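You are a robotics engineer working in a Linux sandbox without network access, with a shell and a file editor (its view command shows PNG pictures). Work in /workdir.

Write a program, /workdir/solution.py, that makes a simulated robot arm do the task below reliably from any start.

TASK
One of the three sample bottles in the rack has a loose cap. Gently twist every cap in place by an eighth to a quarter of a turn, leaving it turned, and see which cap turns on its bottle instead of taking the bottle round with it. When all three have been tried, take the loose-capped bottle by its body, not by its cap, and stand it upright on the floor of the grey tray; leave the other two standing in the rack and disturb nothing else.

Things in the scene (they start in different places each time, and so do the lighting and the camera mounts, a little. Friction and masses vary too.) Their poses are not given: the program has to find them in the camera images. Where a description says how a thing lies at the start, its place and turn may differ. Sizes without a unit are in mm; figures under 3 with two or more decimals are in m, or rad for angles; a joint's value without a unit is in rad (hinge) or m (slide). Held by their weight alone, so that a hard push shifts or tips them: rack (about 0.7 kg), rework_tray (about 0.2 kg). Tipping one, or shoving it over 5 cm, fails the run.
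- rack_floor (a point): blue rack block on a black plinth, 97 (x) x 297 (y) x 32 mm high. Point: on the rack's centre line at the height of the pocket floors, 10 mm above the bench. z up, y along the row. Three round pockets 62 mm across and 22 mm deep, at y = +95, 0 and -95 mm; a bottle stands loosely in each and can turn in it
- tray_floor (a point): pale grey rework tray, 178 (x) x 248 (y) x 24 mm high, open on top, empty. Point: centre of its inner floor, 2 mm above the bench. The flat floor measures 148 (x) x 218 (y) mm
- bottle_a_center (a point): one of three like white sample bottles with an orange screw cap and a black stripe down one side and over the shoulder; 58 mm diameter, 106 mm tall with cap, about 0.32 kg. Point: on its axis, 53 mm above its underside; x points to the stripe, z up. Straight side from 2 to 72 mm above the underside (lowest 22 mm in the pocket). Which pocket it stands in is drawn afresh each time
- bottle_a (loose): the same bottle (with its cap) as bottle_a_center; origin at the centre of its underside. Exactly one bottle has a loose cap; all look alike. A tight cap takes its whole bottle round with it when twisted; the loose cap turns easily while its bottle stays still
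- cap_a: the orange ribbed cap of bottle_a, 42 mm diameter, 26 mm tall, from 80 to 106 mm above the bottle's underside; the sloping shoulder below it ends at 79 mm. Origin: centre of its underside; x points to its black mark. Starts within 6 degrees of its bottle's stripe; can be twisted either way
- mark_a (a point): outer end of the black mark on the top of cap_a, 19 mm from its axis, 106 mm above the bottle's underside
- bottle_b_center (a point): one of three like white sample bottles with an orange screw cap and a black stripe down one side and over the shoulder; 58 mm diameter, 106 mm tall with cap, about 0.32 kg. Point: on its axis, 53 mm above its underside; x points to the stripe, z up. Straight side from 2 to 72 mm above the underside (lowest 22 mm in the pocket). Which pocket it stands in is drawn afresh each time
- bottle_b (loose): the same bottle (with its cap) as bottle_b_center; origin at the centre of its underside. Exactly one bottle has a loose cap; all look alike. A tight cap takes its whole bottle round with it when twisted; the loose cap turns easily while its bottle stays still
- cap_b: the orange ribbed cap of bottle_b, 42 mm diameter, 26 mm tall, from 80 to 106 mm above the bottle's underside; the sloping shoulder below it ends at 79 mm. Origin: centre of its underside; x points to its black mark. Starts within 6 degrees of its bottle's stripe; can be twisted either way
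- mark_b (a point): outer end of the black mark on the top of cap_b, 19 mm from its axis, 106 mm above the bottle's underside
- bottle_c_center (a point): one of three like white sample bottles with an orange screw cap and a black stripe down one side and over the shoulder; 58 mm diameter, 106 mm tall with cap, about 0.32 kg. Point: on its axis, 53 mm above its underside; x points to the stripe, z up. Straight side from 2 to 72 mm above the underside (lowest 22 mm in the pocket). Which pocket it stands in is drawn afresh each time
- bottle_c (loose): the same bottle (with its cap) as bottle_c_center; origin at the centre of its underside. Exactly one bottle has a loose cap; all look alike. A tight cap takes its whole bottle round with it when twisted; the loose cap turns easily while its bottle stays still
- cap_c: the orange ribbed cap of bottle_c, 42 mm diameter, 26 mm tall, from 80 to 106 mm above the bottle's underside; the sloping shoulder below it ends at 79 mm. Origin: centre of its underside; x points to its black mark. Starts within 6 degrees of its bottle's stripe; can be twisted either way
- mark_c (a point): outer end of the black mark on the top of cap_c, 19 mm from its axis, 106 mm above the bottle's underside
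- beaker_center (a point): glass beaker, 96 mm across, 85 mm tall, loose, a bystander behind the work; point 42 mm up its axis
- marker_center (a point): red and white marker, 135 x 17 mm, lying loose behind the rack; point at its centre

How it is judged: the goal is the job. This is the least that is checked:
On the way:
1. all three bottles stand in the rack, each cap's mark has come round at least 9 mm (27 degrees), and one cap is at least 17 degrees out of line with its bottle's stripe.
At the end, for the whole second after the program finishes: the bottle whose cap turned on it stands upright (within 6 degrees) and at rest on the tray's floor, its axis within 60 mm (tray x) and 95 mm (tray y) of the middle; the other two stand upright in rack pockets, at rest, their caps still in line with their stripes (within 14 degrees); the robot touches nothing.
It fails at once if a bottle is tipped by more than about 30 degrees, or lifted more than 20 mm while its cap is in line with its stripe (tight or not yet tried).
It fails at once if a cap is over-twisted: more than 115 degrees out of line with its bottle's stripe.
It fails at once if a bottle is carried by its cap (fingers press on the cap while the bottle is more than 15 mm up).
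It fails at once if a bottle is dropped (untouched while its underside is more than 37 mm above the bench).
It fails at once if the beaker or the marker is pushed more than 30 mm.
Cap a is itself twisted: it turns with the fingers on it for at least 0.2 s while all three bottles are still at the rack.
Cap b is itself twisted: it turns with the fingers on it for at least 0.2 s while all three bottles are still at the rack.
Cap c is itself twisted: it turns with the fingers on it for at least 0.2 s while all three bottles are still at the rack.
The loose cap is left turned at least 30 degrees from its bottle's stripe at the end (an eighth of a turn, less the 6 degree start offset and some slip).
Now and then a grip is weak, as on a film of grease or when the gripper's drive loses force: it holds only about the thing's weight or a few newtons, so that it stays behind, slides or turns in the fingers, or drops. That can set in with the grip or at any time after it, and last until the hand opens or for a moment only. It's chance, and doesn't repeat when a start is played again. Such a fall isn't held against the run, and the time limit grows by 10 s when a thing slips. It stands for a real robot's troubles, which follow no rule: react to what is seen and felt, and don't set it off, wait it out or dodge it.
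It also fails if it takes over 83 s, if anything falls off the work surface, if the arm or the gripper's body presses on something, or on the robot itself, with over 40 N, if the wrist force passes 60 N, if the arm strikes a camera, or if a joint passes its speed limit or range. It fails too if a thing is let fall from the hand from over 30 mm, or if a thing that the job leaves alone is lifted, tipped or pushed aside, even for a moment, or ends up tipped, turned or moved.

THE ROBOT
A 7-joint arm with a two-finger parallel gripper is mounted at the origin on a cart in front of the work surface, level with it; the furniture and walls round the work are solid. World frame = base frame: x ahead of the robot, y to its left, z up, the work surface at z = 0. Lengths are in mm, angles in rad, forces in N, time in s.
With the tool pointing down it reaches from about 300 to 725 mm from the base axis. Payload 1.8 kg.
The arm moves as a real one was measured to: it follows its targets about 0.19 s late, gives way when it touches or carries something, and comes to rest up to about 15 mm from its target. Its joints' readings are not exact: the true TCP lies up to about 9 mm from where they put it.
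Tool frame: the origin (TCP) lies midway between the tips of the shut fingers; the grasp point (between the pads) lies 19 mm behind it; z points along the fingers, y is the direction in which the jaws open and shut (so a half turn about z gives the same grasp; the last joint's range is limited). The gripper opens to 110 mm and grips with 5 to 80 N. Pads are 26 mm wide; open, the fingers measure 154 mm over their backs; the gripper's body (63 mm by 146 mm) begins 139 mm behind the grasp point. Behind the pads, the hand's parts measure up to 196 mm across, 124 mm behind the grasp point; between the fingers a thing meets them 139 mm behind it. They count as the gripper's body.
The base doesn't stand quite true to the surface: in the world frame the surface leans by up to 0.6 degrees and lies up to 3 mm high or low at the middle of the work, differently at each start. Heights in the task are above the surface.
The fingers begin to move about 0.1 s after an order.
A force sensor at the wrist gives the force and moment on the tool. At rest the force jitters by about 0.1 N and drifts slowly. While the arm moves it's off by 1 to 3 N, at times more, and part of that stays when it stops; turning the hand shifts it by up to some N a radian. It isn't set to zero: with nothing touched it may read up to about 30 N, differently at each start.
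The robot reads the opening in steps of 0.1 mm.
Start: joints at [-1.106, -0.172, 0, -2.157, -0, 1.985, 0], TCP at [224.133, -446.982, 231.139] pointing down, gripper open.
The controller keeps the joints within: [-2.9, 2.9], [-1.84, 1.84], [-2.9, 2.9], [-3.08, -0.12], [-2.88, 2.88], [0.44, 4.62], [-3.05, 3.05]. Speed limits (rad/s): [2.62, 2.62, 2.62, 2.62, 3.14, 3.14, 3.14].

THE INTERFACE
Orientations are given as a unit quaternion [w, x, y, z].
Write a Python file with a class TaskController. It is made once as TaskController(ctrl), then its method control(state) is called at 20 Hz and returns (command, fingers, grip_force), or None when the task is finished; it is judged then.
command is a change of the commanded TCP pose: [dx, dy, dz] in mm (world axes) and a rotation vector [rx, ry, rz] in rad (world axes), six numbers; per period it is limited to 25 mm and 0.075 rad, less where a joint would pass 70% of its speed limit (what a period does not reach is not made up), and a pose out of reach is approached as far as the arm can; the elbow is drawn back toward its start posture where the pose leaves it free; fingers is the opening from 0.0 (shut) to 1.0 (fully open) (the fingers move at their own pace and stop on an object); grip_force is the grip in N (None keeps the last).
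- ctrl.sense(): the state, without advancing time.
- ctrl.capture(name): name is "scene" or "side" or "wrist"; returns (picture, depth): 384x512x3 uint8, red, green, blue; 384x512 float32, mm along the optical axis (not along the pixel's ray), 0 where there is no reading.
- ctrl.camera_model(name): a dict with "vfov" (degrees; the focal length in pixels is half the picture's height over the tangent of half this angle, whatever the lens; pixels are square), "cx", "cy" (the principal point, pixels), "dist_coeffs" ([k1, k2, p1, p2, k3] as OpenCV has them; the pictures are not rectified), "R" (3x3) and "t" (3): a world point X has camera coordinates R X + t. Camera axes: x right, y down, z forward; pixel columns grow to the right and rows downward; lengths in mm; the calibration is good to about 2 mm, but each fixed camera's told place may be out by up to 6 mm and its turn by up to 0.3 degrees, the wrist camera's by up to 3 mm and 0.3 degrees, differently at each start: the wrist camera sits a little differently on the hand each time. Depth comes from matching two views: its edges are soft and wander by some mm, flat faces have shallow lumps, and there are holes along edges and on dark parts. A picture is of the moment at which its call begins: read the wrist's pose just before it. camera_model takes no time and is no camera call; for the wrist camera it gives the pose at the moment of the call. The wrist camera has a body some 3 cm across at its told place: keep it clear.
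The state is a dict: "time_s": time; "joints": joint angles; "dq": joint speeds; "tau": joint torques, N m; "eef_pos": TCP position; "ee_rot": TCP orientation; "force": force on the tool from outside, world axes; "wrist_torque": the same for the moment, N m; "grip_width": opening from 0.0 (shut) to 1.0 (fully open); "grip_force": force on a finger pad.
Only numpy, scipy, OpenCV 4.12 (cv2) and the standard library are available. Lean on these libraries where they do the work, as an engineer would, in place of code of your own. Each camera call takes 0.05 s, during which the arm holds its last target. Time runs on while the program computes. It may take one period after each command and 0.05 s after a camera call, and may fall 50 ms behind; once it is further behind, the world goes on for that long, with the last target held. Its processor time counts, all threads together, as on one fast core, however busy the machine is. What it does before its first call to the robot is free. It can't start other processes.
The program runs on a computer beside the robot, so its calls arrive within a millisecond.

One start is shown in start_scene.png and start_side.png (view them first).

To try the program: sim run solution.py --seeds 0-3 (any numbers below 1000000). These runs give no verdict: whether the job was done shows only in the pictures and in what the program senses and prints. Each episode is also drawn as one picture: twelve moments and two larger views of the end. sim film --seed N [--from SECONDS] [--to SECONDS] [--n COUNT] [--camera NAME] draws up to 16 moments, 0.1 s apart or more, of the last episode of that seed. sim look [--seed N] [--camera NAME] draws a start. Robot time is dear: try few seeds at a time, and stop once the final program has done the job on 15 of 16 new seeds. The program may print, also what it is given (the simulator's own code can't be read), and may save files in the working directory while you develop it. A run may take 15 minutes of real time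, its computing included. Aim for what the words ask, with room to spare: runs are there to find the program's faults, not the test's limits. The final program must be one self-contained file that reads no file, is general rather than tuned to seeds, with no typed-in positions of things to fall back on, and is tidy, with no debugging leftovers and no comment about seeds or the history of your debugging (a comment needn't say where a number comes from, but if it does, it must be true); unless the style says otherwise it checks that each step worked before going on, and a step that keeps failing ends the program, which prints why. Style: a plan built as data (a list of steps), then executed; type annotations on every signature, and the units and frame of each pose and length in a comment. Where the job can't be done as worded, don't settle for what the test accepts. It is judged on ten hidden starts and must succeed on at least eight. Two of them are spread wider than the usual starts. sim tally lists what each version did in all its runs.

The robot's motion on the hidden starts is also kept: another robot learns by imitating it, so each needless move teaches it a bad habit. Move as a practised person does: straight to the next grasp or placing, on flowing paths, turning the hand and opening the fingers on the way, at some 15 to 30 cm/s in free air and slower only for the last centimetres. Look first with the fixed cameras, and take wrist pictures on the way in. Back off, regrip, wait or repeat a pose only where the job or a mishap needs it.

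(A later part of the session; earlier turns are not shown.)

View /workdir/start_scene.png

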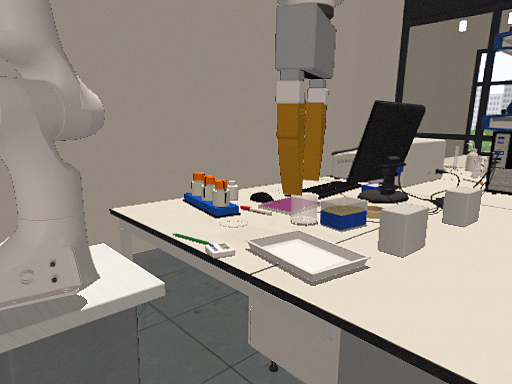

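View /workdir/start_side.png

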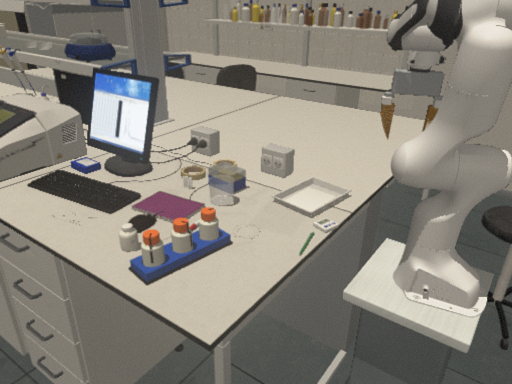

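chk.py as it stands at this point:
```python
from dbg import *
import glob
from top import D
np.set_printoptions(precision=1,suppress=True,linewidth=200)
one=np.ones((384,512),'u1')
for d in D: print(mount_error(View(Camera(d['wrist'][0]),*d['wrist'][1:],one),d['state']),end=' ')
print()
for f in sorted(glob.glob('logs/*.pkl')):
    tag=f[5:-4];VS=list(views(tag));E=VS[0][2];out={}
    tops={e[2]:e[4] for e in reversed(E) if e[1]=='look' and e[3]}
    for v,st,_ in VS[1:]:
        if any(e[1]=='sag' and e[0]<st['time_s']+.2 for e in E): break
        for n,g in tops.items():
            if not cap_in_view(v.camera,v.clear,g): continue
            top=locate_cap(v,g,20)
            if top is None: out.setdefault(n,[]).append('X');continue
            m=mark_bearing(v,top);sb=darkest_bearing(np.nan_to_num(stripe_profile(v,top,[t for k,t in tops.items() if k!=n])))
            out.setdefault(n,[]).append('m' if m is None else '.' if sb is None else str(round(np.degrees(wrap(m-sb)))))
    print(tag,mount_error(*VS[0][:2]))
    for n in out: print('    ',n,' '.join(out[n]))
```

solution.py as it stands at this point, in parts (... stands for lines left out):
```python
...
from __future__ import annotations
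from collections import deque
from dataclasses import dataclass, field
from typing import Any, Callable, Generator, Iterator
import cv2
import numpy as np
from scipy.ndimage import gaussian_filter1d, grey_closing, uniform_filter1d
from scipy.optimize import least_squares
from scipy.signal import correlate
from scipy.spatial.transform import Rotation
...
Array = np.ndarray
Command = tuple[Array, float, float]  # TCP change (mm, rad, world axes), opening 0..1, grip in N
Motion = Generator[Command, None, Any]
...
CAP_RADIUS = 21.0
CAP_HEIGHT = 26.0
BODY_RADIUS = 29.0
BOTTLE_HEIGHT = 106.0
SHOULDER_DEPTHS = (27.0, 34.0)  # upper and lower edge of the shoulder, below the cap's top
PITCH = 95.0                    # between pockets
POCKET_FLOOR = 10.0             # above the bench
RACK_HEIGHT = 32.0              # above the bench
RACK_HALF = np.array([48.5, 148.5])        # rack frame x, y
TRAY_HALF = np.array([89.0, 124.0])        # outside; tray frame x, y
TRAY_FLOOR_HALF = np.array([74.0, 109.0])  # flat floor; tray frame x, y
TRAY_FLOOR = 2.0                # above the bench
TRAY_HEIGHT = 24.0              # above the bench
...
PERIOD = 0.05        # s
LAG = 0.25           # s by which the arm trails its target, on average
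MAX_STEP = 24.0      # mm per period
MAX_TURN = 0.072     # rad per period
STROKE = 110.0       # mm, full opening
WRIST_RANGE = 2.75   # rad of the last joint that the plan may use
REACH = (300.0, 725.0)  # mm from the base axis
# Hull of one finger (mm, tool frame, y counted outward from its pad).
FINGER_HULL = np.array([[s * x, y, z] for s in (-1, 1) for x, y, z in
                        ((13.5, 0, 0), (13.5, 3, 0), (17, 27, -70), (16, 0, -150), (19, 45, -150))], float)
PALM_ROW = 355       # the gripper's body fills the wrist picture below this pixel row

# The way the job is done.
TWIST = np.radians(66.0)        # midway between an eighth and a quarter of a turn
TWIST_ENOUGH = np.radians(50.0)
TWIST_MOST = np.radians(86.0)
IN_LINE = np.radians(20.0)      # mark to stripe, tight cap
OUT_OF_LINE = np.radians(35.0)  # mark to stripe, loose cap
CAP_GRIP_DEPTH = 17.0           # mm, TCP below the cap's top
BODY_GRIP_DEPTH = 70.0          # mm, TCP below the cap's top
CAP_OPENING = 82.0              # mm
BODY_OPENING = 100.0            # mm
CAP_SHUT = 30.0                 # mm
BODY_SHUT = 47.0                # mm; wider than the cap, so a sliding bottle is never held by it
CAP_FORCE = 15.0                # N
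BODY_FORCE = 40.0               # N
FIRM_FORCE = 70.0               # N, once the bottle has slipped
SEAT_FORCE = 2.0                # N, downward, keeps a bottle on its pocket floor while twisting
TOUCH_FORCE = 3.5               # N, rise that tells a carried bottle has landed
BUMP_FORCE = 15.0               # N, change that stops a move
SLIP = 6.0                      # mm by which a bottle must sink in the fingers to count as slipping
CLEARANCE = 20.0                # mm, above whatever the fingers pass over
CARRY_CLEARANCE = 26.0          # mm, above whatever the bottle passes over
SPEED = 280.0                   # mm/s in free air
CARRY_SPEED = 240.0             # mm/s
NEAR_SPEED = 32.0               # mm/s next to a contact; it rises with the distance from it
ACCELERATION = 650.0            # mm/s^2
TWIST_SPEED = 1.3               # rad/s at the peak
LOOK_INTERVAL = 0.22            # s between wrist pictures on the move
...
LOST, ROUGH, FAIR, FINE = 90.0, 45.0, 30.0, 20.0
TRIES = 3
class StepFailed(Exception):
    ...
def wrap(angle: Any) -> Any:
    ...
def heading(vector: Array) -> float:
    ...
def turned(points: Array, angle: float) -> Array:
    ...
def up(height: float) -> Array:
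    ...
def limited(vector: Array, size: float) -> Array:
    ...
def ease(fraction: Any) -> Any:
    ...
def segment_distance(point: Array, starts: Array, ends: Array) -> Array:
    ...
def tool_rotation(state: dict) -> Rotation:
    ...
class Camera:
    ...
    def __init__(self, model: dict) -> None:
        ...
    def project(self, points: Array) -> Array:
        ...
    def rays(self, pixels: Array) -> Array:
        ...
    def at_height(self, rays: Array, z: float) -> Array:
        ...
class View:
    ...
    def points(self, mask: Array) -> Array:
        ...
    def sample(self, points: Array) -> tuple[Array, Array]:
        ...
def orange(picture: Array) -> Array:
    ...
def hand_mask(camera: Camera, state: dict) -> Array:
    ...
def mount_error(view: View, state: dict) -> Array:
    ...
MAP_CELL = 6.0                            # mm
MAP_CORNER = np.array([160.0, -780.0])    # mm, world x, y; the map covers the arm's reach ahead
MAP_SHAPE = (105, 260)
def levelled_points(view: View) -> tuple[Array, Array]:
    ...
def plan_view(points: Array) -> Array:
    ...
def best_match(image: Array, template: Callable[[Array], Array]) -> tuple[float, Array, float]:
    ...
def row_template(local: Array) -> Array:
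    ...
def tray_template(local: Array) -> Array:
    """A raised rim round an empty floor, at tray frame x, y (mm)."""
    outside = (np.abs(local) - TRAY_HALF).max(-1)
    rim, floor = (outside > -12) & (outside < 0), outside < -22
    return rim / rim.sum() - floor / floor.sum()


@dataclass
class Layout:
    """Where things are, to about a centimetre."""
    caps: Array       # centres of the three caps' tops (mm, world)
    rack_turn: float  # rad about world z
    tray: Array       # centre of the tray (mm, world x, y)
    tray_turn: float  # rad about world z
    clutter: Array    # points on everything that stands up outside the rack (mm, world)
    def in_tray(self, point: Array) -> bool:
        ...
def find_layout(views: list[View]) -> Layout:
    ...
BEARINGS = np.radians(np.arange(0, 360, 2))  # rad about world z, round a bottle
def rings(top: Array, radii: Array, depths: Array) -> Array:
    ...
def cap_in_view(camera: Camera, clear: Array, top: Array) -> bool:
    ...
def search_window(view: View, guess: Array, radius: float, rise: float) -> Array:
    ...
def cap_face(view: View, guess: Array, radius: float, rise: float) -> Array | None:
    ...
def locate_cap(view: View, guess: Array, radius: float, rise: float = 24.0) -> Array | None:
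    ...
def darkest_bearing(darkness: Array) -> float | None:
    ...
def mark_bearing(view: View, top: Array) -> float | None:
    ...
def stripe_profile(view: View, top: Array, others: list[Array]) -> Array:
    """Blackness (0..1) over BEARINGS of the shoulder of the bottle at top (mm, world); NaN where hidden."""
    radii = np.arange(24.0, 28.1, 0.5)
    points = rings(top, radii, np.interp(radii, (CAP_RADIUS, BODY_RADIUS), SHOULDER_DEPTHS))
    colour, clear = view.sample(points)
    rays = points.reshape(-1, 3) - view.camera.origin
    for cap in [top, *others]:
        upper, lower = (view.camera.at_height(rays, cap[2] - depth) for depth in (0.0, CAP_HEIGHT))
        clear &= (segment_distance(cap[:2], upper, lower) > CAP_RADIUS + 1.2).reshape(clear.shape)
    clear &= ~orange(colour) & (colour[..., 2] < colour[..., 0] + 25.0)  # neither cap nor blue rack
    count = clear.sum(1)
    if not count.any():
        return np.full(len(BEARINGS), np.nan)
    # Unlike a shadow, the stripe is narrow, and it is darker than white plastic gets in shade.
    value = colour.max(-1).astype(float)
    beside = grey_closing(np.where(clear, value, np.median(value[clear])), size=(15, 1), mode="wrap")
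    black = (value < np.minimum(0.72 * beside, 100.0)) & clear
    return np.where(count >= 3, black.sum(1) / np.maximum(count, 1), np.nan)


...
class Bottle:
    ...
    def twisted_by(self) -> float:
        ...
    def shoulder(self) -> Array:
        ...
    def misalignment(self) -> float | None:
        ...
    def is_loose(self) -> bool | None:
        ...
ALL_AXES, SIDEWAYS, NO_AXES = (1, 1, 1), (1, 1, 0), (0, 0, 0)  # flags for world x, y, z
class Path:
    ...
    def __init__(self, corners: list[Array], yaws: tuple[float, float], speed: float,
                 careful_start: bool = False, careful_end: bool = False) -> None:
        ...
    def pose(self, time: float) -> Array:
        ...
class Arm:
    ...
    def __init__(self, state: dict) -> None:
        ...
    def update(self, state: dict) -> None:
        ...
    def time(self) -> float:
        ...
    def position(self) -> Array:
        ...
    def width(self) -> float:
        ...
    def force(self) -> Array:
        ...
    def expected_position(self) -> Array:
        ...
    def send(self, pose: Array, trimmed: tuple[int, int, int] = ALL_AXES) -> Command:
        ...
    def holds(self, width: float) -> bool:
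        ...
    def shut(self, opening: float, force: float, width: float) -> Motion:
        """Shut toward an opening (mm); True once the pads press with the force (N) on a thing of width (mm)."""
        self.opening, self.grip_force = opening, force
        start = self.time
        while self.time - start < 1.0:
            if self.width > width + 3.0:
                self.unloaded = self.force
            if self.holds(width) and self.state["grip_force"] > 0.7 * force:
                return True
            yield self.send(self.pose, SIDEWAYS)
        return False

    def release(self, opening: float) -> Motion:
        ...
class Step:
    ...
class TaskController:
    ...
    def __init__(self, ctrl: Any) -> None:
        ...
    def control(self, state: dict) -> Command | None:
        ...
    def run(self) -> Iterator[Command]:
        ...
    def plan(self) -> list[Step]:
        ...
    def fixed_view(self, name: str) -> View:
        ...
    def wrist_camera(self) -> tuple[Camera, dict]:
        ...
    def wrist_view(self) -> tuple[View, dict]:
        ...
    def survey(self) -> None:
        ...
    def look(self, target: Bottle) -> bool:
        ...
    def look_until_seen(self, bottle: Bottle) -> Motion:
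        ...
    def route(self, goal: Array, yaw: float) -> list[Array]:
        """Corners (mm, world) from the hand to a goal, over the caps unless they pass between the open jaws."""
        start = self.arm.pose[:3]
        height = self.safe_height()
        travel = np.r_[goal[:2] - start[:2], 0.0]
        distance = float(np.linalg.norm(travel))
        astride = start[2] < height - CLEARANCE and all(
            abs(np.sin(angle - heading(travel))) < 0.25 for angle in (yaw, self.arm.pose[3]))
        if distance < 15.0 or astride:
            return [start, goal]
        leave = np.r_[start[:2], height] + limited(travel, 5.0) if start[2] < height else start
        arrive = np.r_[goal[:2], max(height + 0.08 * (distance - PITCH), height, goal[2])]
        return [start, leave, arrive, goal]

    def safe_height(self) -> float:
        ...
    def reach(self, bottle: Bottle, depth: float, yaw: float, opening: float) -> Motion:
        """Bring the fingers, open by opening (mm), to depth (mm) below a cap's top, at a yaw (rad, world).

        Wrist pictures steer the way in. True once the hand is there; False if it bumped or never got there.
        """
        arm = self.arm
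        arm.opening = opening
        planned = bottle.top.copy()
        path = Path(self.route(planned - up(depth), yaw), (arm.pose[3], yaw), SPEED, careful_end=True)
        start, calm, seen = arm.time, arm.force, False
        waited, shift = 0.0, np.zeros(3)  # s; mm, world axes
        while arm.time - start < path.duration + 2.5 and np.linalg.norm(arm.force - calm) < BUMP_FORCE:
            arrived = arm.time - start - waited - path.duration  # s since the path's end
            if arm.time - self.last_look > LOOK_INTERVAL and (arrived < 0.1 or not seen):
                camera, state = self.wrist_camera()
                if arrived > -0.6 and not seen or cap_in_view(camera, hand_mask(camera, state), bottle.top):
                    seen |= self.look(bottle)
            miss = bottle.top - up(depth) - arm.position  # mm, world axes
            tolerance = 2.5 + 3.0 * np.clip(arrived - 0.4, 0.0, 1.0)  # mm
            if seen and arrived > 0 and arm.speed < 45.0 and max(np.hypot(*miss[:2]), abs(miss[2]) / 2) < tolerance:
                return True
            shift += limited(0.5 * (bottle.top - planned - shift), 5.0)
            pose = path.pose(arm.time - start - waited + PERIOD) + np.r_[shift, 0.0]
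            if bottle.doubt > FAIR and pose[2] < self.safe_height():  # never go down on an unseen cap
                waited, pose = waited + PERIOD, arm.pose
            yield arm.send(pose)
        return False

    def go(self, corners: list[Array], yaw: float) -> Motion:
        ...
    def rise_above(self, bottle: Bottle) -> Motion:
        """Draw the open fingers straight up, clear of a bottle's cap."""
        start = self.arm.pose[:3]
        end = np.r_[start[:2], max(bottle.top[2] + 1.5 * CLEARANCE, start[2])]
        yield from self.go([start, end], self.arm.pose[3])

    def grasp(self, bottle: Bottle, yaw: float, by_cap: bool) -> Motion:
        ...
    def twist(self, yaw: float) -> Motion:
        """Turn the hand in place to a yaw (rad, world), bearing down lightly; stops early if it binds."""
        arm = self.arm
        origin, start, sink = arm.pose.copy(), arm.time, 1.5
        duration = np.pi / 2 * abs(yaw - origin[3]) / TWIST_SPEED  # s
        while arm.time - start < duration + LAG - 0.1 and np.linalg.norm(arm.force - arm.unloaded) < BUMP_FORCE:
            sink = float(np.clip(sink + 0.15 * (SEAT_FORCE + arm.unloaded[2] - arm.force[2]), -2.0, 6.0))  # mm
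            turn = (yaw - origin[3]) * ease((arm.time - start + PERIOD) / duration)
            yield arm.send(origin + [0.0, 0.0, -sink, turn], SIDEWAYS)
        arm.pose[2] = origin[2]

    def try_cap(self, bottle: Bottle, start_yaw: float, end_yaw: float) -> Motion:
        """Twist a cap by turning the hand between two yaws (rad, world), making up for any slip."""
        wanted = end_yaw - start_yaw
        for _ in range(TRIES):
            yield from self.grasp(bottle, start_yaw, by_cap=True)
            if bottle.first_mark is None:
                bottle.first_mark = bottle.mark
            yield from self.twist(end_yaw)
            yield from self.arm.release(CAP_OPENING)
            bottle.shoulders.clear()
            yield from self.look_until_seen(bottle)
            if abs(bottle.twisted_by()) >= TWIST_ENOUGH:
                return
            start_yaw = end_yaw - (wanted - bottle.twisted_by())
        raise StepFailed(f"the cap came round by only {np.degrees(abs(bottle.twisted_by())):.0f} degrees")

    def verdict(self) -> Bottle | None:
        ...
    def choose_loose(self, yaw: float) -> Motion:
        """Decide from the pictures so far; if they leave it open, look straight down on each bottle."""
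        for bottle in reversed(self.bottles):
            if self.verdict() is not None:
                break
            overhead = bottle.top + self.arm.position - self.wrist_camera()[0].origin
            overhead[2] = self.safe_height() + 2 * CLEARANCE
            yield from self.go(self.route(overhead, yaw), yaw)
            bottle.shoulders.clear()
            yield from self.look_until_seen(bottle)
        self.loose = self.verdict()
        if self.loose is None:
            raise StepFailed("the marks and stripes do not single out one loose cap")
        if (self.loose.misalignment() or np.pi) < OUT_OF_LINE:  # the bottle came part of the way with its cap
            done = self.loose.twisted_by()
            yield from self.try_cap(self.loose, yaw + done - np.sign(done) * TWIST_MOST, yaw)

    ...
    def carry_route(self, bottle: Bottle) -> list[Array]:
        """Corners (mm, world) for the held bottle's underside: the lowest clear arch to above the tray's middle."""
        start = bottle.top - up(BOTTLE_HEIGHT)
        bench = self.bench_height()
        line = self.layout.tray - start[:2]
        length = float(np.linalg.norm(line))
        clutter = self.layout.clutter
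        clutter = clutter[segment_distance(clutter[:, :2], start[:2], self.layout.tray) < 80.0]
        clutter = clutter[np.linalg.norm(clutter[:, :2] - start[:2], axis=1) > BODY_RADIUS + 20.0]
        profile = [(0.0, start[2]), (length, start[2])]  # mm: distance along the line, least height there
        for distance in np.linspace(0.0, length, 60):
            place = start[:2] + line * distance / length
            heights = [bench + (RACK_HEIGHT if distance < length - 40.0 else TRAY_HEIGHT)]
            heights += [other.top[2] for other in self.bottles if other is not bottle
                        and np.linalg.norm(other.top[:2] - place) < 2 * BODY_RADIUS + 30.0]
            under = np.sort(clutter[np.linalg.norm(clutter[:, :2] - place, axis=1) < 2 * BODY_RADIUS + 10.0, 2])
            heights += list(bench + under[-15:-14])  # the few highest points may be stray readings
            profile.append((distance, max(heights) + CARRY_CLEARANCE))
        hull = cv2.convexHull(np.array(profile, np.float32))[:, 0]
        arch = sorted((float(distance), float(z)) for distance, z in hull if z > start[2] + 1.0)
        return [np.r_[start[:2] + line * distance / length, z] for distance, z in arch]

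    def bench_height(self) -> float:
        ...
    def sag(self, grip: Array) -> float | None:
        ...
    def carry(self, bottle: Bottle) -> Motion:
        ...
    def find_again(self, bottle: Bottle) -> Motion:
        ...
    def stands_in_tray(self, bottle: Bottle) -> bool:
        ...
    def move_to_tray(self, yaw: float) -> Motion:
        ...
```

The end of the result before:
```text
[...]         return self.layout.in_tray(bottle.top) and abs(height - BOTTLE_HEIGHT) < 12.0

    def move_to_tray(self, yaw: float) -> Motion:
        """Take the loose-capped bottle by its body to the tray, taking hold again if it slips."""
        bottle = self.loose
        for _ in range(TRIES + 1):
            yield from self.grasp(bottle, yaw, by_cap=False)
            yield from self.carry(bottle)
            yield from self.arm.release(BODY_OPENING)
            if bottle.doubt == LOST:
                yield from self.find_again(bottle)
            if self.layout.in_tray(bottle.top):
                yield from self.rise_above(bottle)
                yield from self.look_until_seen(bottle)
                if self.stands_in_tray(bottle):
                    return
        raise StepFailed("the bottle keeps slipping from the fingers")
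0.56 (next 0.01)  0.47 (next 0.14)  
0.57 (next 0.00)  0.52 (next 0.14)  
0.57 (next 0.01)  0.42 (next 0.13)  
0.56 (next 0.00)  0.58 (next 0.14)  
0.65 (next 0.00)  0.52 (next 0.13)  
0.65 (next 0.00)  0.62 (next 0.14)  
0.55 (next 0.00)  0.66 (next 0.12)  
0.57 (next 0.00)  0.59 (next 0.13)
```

```bash
cd /workdir; python3 - <<'E'
s=open('solution.py').read()
def rep(a,b):
    global s
    assert s.count(a)==1,(s.count(a),a); s=s.replace(a,b)
rep('''    count = clear.sum(1)
    if not count.any():
        return np.full(len(BEARINGS), np.nan)
    # Unlike a shadow, the stripe is narrow, and it is darker than white plastic gets in shade.
''','''    if not clear.any():
        return np.full(len(BEARINGS), np.nan)
    # The stripe is a narrow band, darker than white plastic gets in shade. A paler band settles nothing.
''')
rep('''    black = (value < np.minimum(0.72 * beside, 100.0)) & clear
    return np.where(count >= 3, black.sum(1) / np.maximum(count, 1), np.nan)''','''    band = value < 0.72 * beside
    clear &= ~band | (value < 100.0)
    count = clear.sum(1)
    return np.where(count >= 3, (band & clear).sum(1) / np.maximum(count, 1), np.nan)''')
rep("while self.time - start < 1.0:","while self.time - start < 0.7:")
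rep('''TWIST = np.radians(66.0)        # midway between an eighth and a quarter of a turn
TWIST_ENOUGH = np.radians(50.0)
TWIST_MOST = np.radians(86.0)
IN_LINE = np.radians(20.0)      # mark to stripe, tight cap
OUT_OF_LINE = np.radians(35.0)  # mark to stripe, loose cap
''','''TWIST = np.radians(66.0)        # rad, about midway between an eighth and a quarter of a turn
TWIST_LEAST = np.radians(50.0)  # rad; a cap that came round less is twisted on
TWIST_MOST = np.radians(86.0)   # rad
IN_LINE = np.radians(20.0)      # rad from mark to stripe, below which a cap is tight
OUT_OF_LINE = np.radians(35.0)  # rad from mark to stripe, above which a cap is loose
''')
rep(">= TWIST_ENOUGH",">= TWIST_LEAST")
rep("for bottle in reversed(self.bottles):\n            if self.verdict()","for bottle in sorted(reversed(self.bottles), key=lambda each: each.is_loose() is not None):\n            if self.verdict()")
rep("if arrived > -0.6 and not seen or cap_in_view(camera, hand_mask(camera, state), bottle.top):","overdue = arrived > -0.6 and not seen\n                if overdue or cap_in_view(camera, hand_mask(camera, state), bottle.top):")
rep("- self.wrist_camera()[0].origin\n","- self.wrist_camera()[0].origin  # mm, world: the TCP\n")
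rep("""        start = self.arm.pose[:3]
        height = self.safe_height()
        travel = np.r_[goal[:2] - start[:2], 0.0]
""","""        start, height = self.arm.pose[:3], self.safe_height()  # mm, world
        travel = np.r_[goal[:2] - start[:2], 0.0]              # mm, world axes
""")
rep("planned = bottle.top.copy()\n","planned = bottle.top.copy()  # mm, world\n")
rep("origin, start, sink = arm.pose.copy(), arm.time, 1.5\n","origin, start, sink = arm.pose.copy(), arm.time, 1.5  # pose (mm, rad, world); s; mm\n")
rep("""        start = bottle.top - up(BOTTLE_HEIGHT)
        bench = self.bench_height()
        line = self.layout.tray - start[:2]
""","""        start = bottle.top - up(BOTTLE_HEIGHT)  # mm, world
        bench = self.bench_height()             # mm, world z
        line = self.layout.tray - start[:2]     # mm, world x, y
""")
rep("clutter: Array    # points on everything that stands up outside the rack (mm, world)","clutter: Array    # points on what stands outside the rack (mm; world x, y, height above the bench)")
open('solution.py','w').write(s)
E
python3 chk.py | tail -22; sim run solution.py --seeds 100-107
```

```text
     middle -4 -4 -1 0 -1 -2 -2 .
     far 1 2 1
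5259 [-1.  0.  0.]
     near -1 -1 -2 -2 -2 -2 -2 -1 2 . . 2 3
     middle 3 3 9 69 70 71 71 68 68 . 70
     far . . . . .
5767 [-2.6  0.4  0. ]
     near m -4 -4 -2 -3 -2 -1 -1 . . . .
     middle m . . . . . 5 7 2 2 2 2 2 2 2 2 1 X
     far 0 . . . -68 -68 -68 -69 . . X X X X
6361 [-3.  -0.4  0. ]
     near . . . 2 2 . . . -69 -70 -69 -64
     middle -4 -5 -5 -10 . . -4 -4 -5
     far . . . . .
7197 [-2.1  0.5  0. ]
     near -3 -5 -6 . . -72 -72 -74 . . . . . -73 -72
     middle . . . . . 8 . 7 .
     far 1 1 -2
8719 [-2.8  1.2  0. ]
     near m 0 1 1 1 2 m 4 . . 1
     middle . . . . . . 6 7 7
     far 3 3 -67 -68 -67
seed 100: ran (21.12 s, 0.17 s of it while the program computed)
  peaks (forces smoothed over 0.04 s; joint_speed as a share of its limit): {'wrist_N': 7.6, 'joint_speed': 0.4}
  printed:
    Done: the far bottle had the loose cap and stands in the tray.
seed 101: ran (20.55 s, 0.3 s of it while the program computed)
  peaks (forces smoothed over 0.04 s; joint_speed as a share of its limit): {'wrist_N': 8.52, 'joint_speed': 0.4}
  printed:
    Done: the middle bottle had the loose cap and stands in the tray.
seed 102: ran (19.6 s, 0.15 s of it while the program computed)
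  peaks (forces smoothed over 0.04 s; joint_speed as a share of its limit): {'wrist_N': 5.79, 'joint_speed': 0.4}
  printed:
    Done: the near bottle had the loose cap and stands in the tray.
seed 103: ran (24.12 s, 0.12 s of it while the program computed)
  peaks (forces smoothed over 0.04 s; joint_speed as a share of its limit): {'wrist_N': 17.12, 'joint_speed': 0.4}
  printed:
    Done: the middle bottle had the loose cap and stands in the tray.
seed 104: ran (20.3 s)
  peaks (forces smoothed over 0.04 s; joint_speed as a share of its limit): {'wrist_N': 5.79, 'joint_speed': 0.4}
  printed:
    Done: the near bottle had the loose cap and stands in the tray.
seed 105: ran (20.44 s, 0.09 s of it while the program computed)
  peaks (forces smoothed over 0.04 s; joint_speed as a share of its limit): {'wrist_N': 7.96, 'joint_speed': 0.4}
  printed:
    Done: the far bottle had the loose cap and stands in the tray.
seed 106: ran (20.79 s, 0.14 s of it while the program computed)
  peaks (forces smoothed over 0.04 s; joint_speed as a share of its limit): {'wrist_N': 5.19, 'joint_speed': 0.39}
  printed:
    Done: the near bottle had the loose cap and stands in the tray.
seed 107: ran (20.18 s, 0.08 s of it while the program computed)
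  peaks (forces smoothed over 0.04 s; joint_speed as a share of its limit): {'wrist_N': 7.56, 'joint_speed': 0.4}
  printed:
    Done: the middle bottle had the loose cap and stands in the tray.
seed 100 drawn, picture: /workdir/pics/film_30_100.png
seed 101 drawn, picture: /workdir/pics/film_30_101.png
seed 102 drawn, picture: /workdir/pics/film_30_102.png
seed 103 drawn, picture: /workdir/pics/film_30_103.png
seed 104 drawn, picture: /workdir/pics/film_30_104.png
seed 105 drawn, picture: /workdir/pics/film_30_105.png
seed 106 drawn, picture: /workdir/pics/film_30_106.png
seed 107 drawn, picture: /workdir/pics/film_30_107.png
8 run
```

```bash
cd /workdir; cat > ends.py <<'E'
import cv2,sys,glob,numpy as np
o=[]
for s in sys.argv[1:]:
    im=cv2.imread(sorted(glob.glob(f'pics/film_*_{s}.png'))[-1])[675:]
    t=np.hstack([im[130:370,170:410],cv2.resize(im[170:370,740:1060],(384,240),interpolation=cv2.INTER_CUBIC)]);cv2.putText(t,s,(5,20),0,.7,(0,0,255),2);o.append(t)
o+=[o[0]*0]*(len(o)%2)
cv2.imwrite('/tmp/e.png',np.vstack([np.hstack(o[i:i+2]) for i in range(0,len(o),2)]))
E
python3 ends.py 100 101 102 103 104 105 106 107; sim tally | tail -3; sim film --seed 103 --from 13.5 --to 22.5 --n 16 --camera wrist
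```

View /tmp/e.png

```text
version 5, dev.py: 1 runs, on seeds 1; peak wrist force 5 N, highest fall 35 mm, largest shift of a thing to be left alone 0 mm
version 6, dev.py: 8 runs, on seeds 10-17; peak wrist force 14 N, highest fall 0 mm, largest shift of a thing to be left alone 0 mm
version 7, solution.py as it stands: 8 runs, on seeds 100-107; peak wrist force 17 N, highest fall 0 mm, largest shift of a thing to be left alone 0 mm
picture: /workdir/pics/part_1_103.png
```

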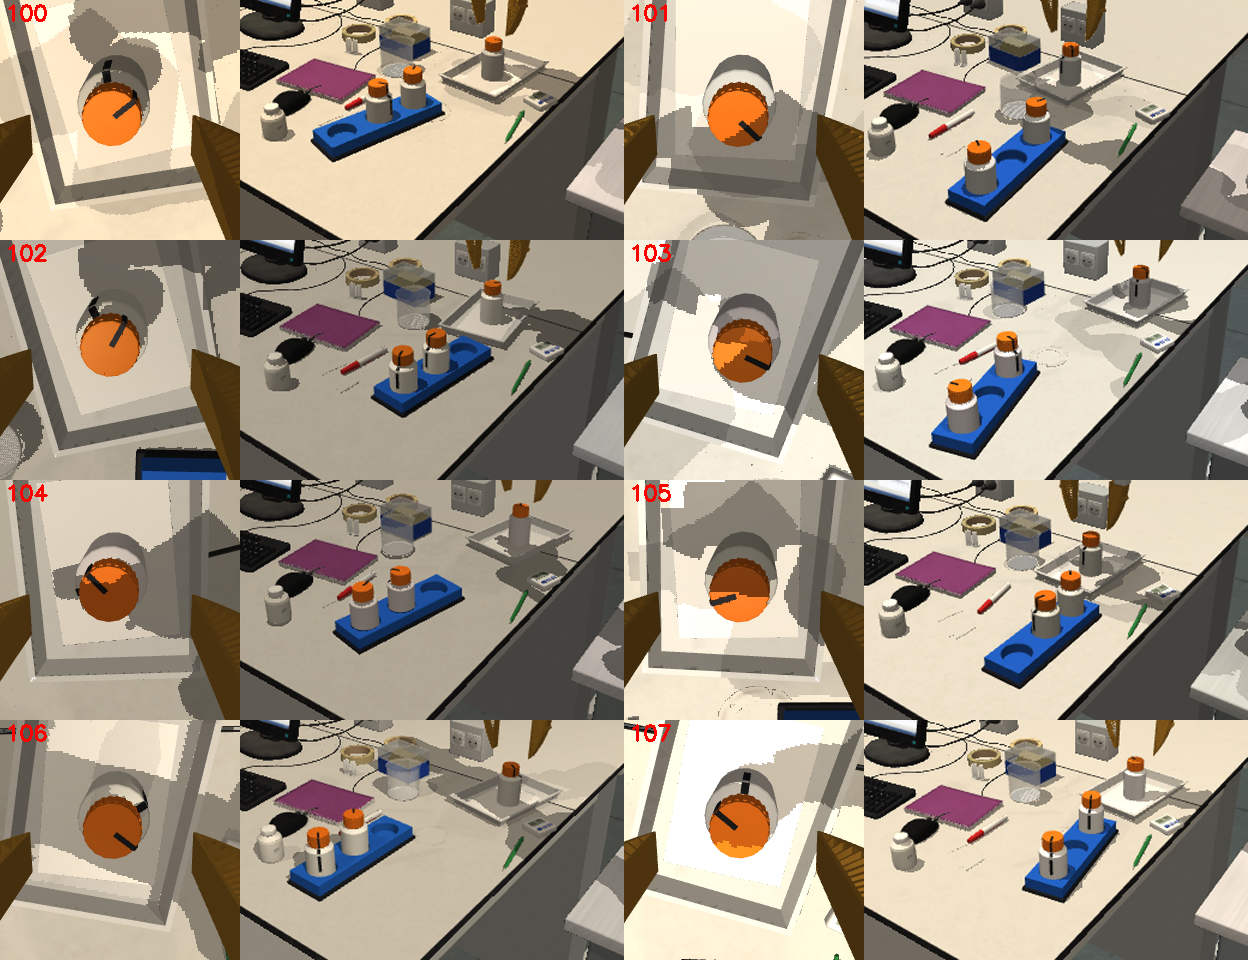

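View /workdir/pics/part_1_103.png

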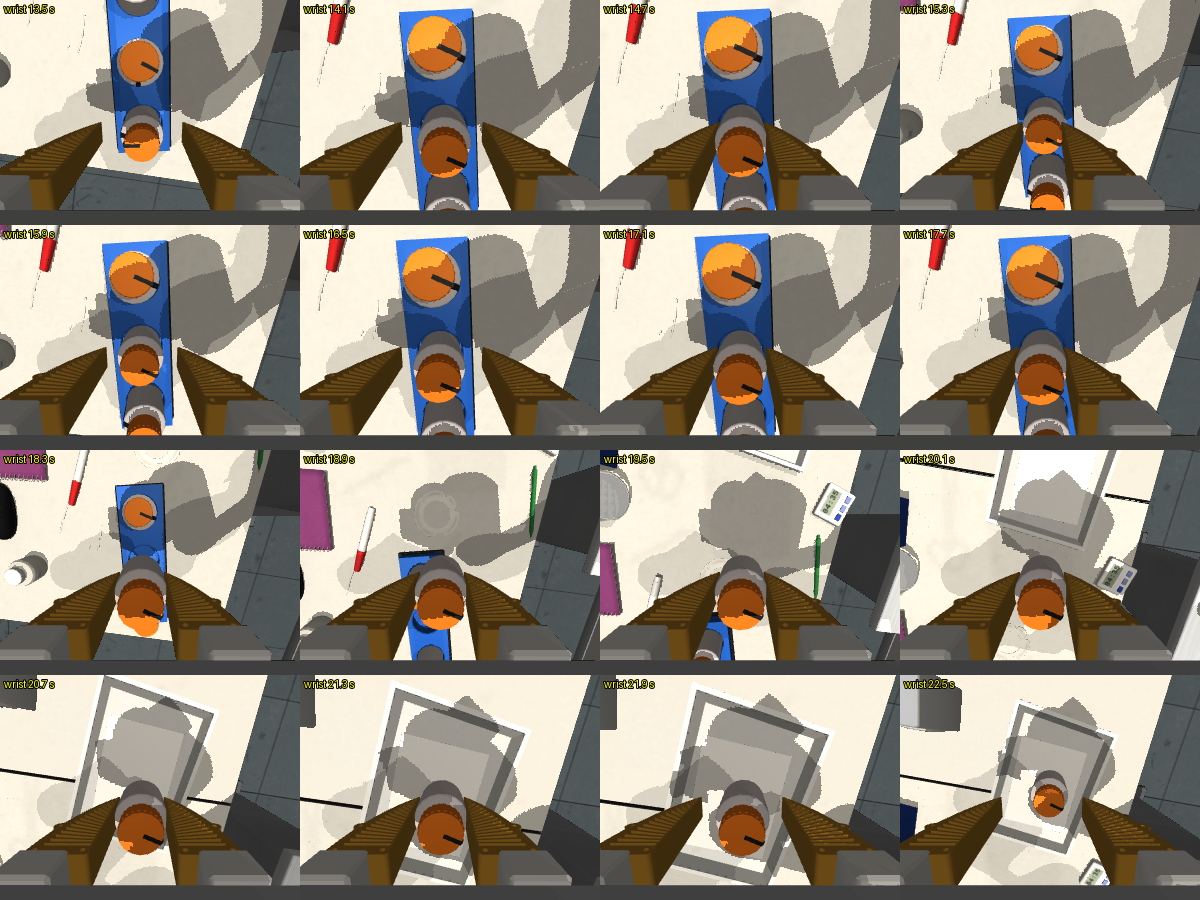

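```bash
cd /workdir; sim film --seed 103 --from 14.7 --to 16.2 --n 16 --camera wrist; cp $(ls -t pics/part_*_103.png | head -1) /tmp/p.png; sim run solution.py --seeds 108-115 | grep -v drawn; python3 ends.py 108 109 110 111 112 113 114 115; sim tally
```

View /tmp/p.png

View /tmp/e.png

```text
picture: /workdir/pics/part_2_103.png
seed 108: ran (21.01 s, 0.21 s of it while the program computed)
  peaks (forces smoothed over 0.04 s; joint_speed as a share of its limit): {'wrist_N': 5.49, 'joint_speed': 0.4}
  printed:
    Done: the middle bottle had the loose cap and stands in the tray.
seed 109: ran (20.47 s, 0.12 s of it while the program computed)
  peaks (forces smoothed over 0.04 s; joint_speed as a share of its limit): {'wrist_N': 5.1, 'joint_speed': 0.4}
  printed:
    Done: the middle bottle had the loose cap and stands in the tray.
seed 110: ran (19.2 s)
  peaks (forces smoothed over 0.04 s; joint_speed as a share of its limit): {'wrist_N': 7.25, 'joint_speed': 0.4}
  printed:
    Done: the near bottle had the loose cap and stands in the tray.
seed 111: ran (20.06 s, 0.26 s of it while the program computed)
  peaks (forces smoothed over 0.04 s; joint_speed as a share of its limit): {'wrist_N': 5.95, 'joint_speed': 0.4}
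  printed:
    Done: the middle bottle had the loose cap and stands in the tray.
seed 112: ran (19.95 s)
  peaks (forces smoothed over 0.04 s; joint_speed as a share of its limit): {'wrist_N': 11.68, 'joint_speed': 0.4}
  printed:
    Done: the near bottle had the loose cap and stands in the tray.
seed 113: ran (21.36 s, 0.11 s of it while the program computed)
  peaks (forces smoothed over 0.04 s; joint_speed as a share of its limit): {'wrist_N': 5.98, 'joint_speed': 0.4}
  printed:
    Done: the far bottle had the loose cap and stands in the tray.
seed 114: ran (20.45 s)
  peaks (forces smoothed over 0.04 s; joint_speed as a share of its limit): {'wrist_N': 10.48, 'joint_speed': 0.4}
  printed:
    Done: the far bottle had the loose cap and stands in the tray.
seed 115: ran (20.99 s, 0.09 s of it while the program computed)
  peaks (forces smoothed over 0.04 s; joint_speed as a share of its limit): {'wrist_N': 6.54, 'joint_speed': 0.4}
  printed:
    Done: the middle bottle had the loose cap and stands in the tray.
8 run
version 1, probe.py: 8 runs, on seeds 0-7; peak wrist force 0 N, highest fall 0 mm, largest shift of a thing to be left alone 0 mm
version 2, probe2.py: 1 runs, on seeds 0; peak wrist force 2 N, highest fall 0 mm, largest shift of a thing to be left alone 0 mm
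version 3, dev.py: 1 runs, on seeds 0; peak wrist force 7 N, highest fall 0 mm, largest shift of a thing to be left alone 0 mm
version 4, dev.py: 3 runs, on seeds 1-3; peak wrist force 10 N, highest fall 0 mm, largest shift of a thing to be left alone 0 mm
version 5, dev.py: 1 runs, on seeds 1; peak wrist force 5 N, highest fall 35 mm, largest shift of a thing to be left alone 0 mm
version 6, dev.py: 8 runs, on seeds 10-17; peak wrist force 14 N, highest fall 0 mm, largest shift of a thing to be left alone 0 mm
version 7, solution.py as it stands: 16 runs, on seeds 100-115; peak wrist force 17 N, highest fall 0 mm, largest shift of a thing to be left alone 0 mm
```

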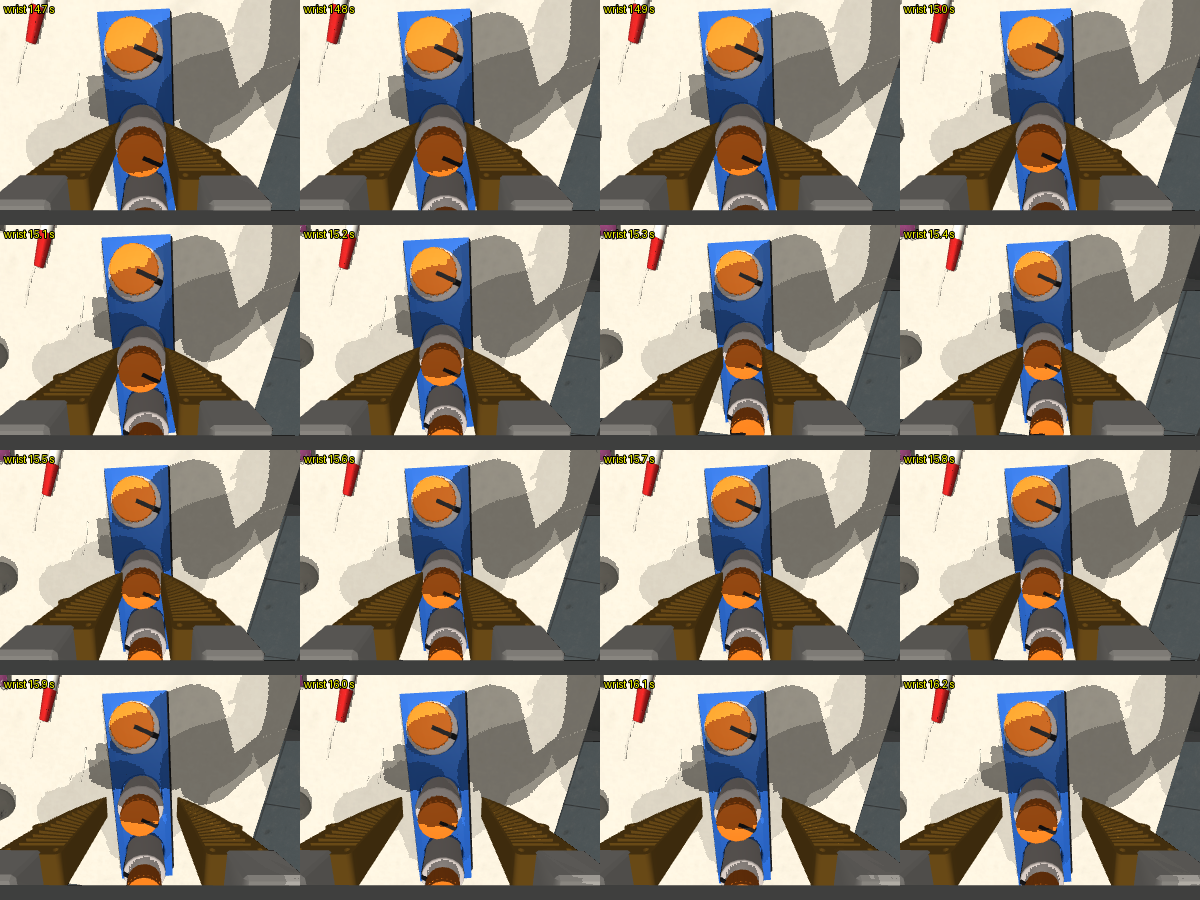

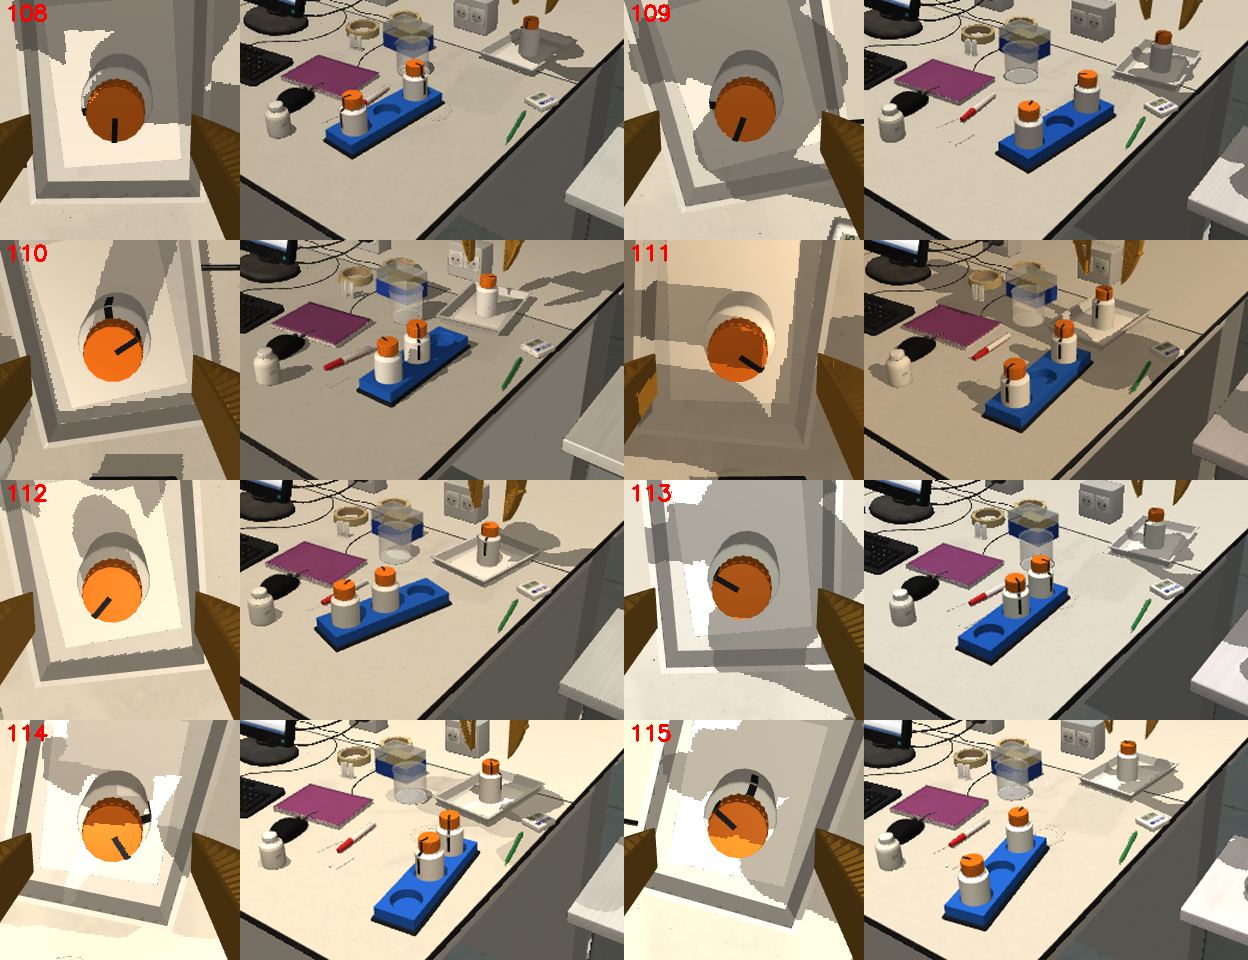

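```bash
cd /workdir; python3 - <<'E'
import cv2,glob,numpy as np
o=[]
for s,(x,y) in {101:(447+384-384,60),103:(0,0),105:(0,0),111:(0,0),112:(0,0),113:(0,0)}.items():
    im=cv2.imread(glob.glob(f'pics/film_*_{s}.png')[0])[675:]
    side=im[170:370,740:1060];h=cv2.cvtColor(side,cv2.COLOR_BGR2HSV);m=cv2.inRange(h,(5,150,100),(14,255,255))
    n,l,st,c=cv2.connectedComponentsWithStats(m);k=[i for i in range(1,n) if 70<st[i,4]<500 and c[i,1]>28]
    k=sorted(k,key=lambda i:c[i,1])[:3]
    o.append(np.vstack([cv2.resize(im[170+int(c[i,1])-14:170+int(c[i,1])+36,740+int(c[i,0])-20:740+int(c[i,0])+20],None,fx=6,fy=6,interpolation=cv2.INTER_CUBIC) for i in (k+k)[:3]]))
    w=cv2.cvtColor(im[:220,:600],cv2.COLOR_BGR2HSV)[...,1];print(s,np.percentile(w,[50,90,95]))
cv2.imwrite('/tmp/e.png',np.hstack(o))
E
python3 - <<'E'
import ast
t=ast.parse(open('/workdir/solution.py').read())
print([f.name for f in ast.walk(t) if isinstance(f,ast.FunctionDef) and (f.returns is None or any(a.annotation is None and a.arg!='self' for a in f.args.args))])
E
grep -n -i -e seed -e debug -e 'open(' solution.py; wc -l solution.py
```

View /tmp/e.png

```text
101 [41. 42. 60.]
103 [27. 29. 29.]
105 [39. 41. 61.]
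111 [72. 73. 99.]
112 [49. 51. 52.]
113 [28. 30. 30.]
[]
952 solution.py
```

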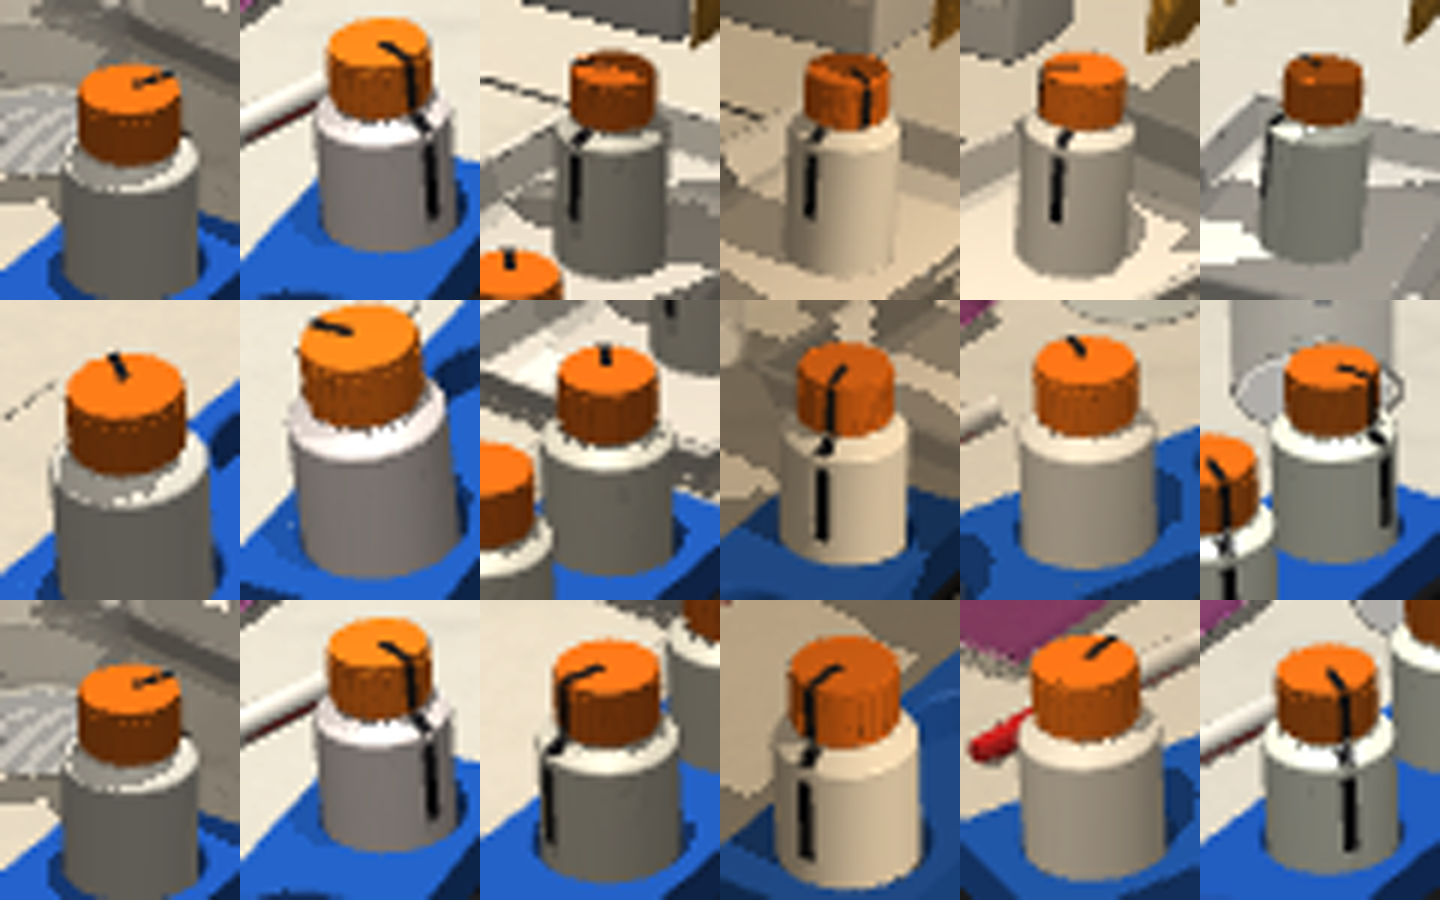

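```bash
cd /workdir; python3 - <<'E'
import cv2,glob,numpy as np
o=[]
for s,(x,y) in {101:(912,50),103:(971,38)}.items():
    im=cv2.imread(glob.glob(f'pics/film_*_{s}.png')[0])[675+170:]
    o.append(cv2.resize(im[y-30:y+30,x-30:x+30],None,fx=7,fy=7,interpolation=cv2.INTER_CUBIC))
cv2.imwrite('/tmp/e.png',np.hstack(o))
E
grep -o 'def [a-z_]*' solution.py | sort | uniq -d; mkdir -p scratch; for f in *.py *.txt *.pkl *.npy data logs; do [ $f != solution.py ] && mv $f scratch/; done; rm -rf __pycache__; ls; sim tally | tail -1
```

View /tmp/e.png

```text
def __init__
pics
scratch
solution.py
start_scene.png
start_side.png
version 7, solution.py as it stands: 16 runs, on seeds 100-115; peak wrist force 17 N, highest fall 0 mm, largest shift of a thing to be left alone 0 mm
```

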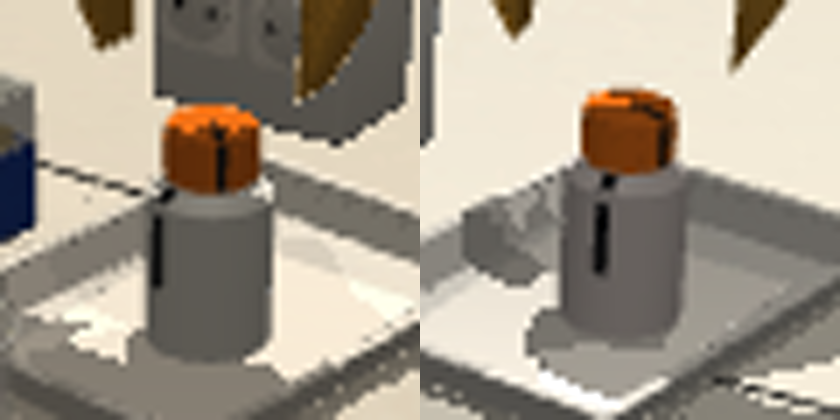

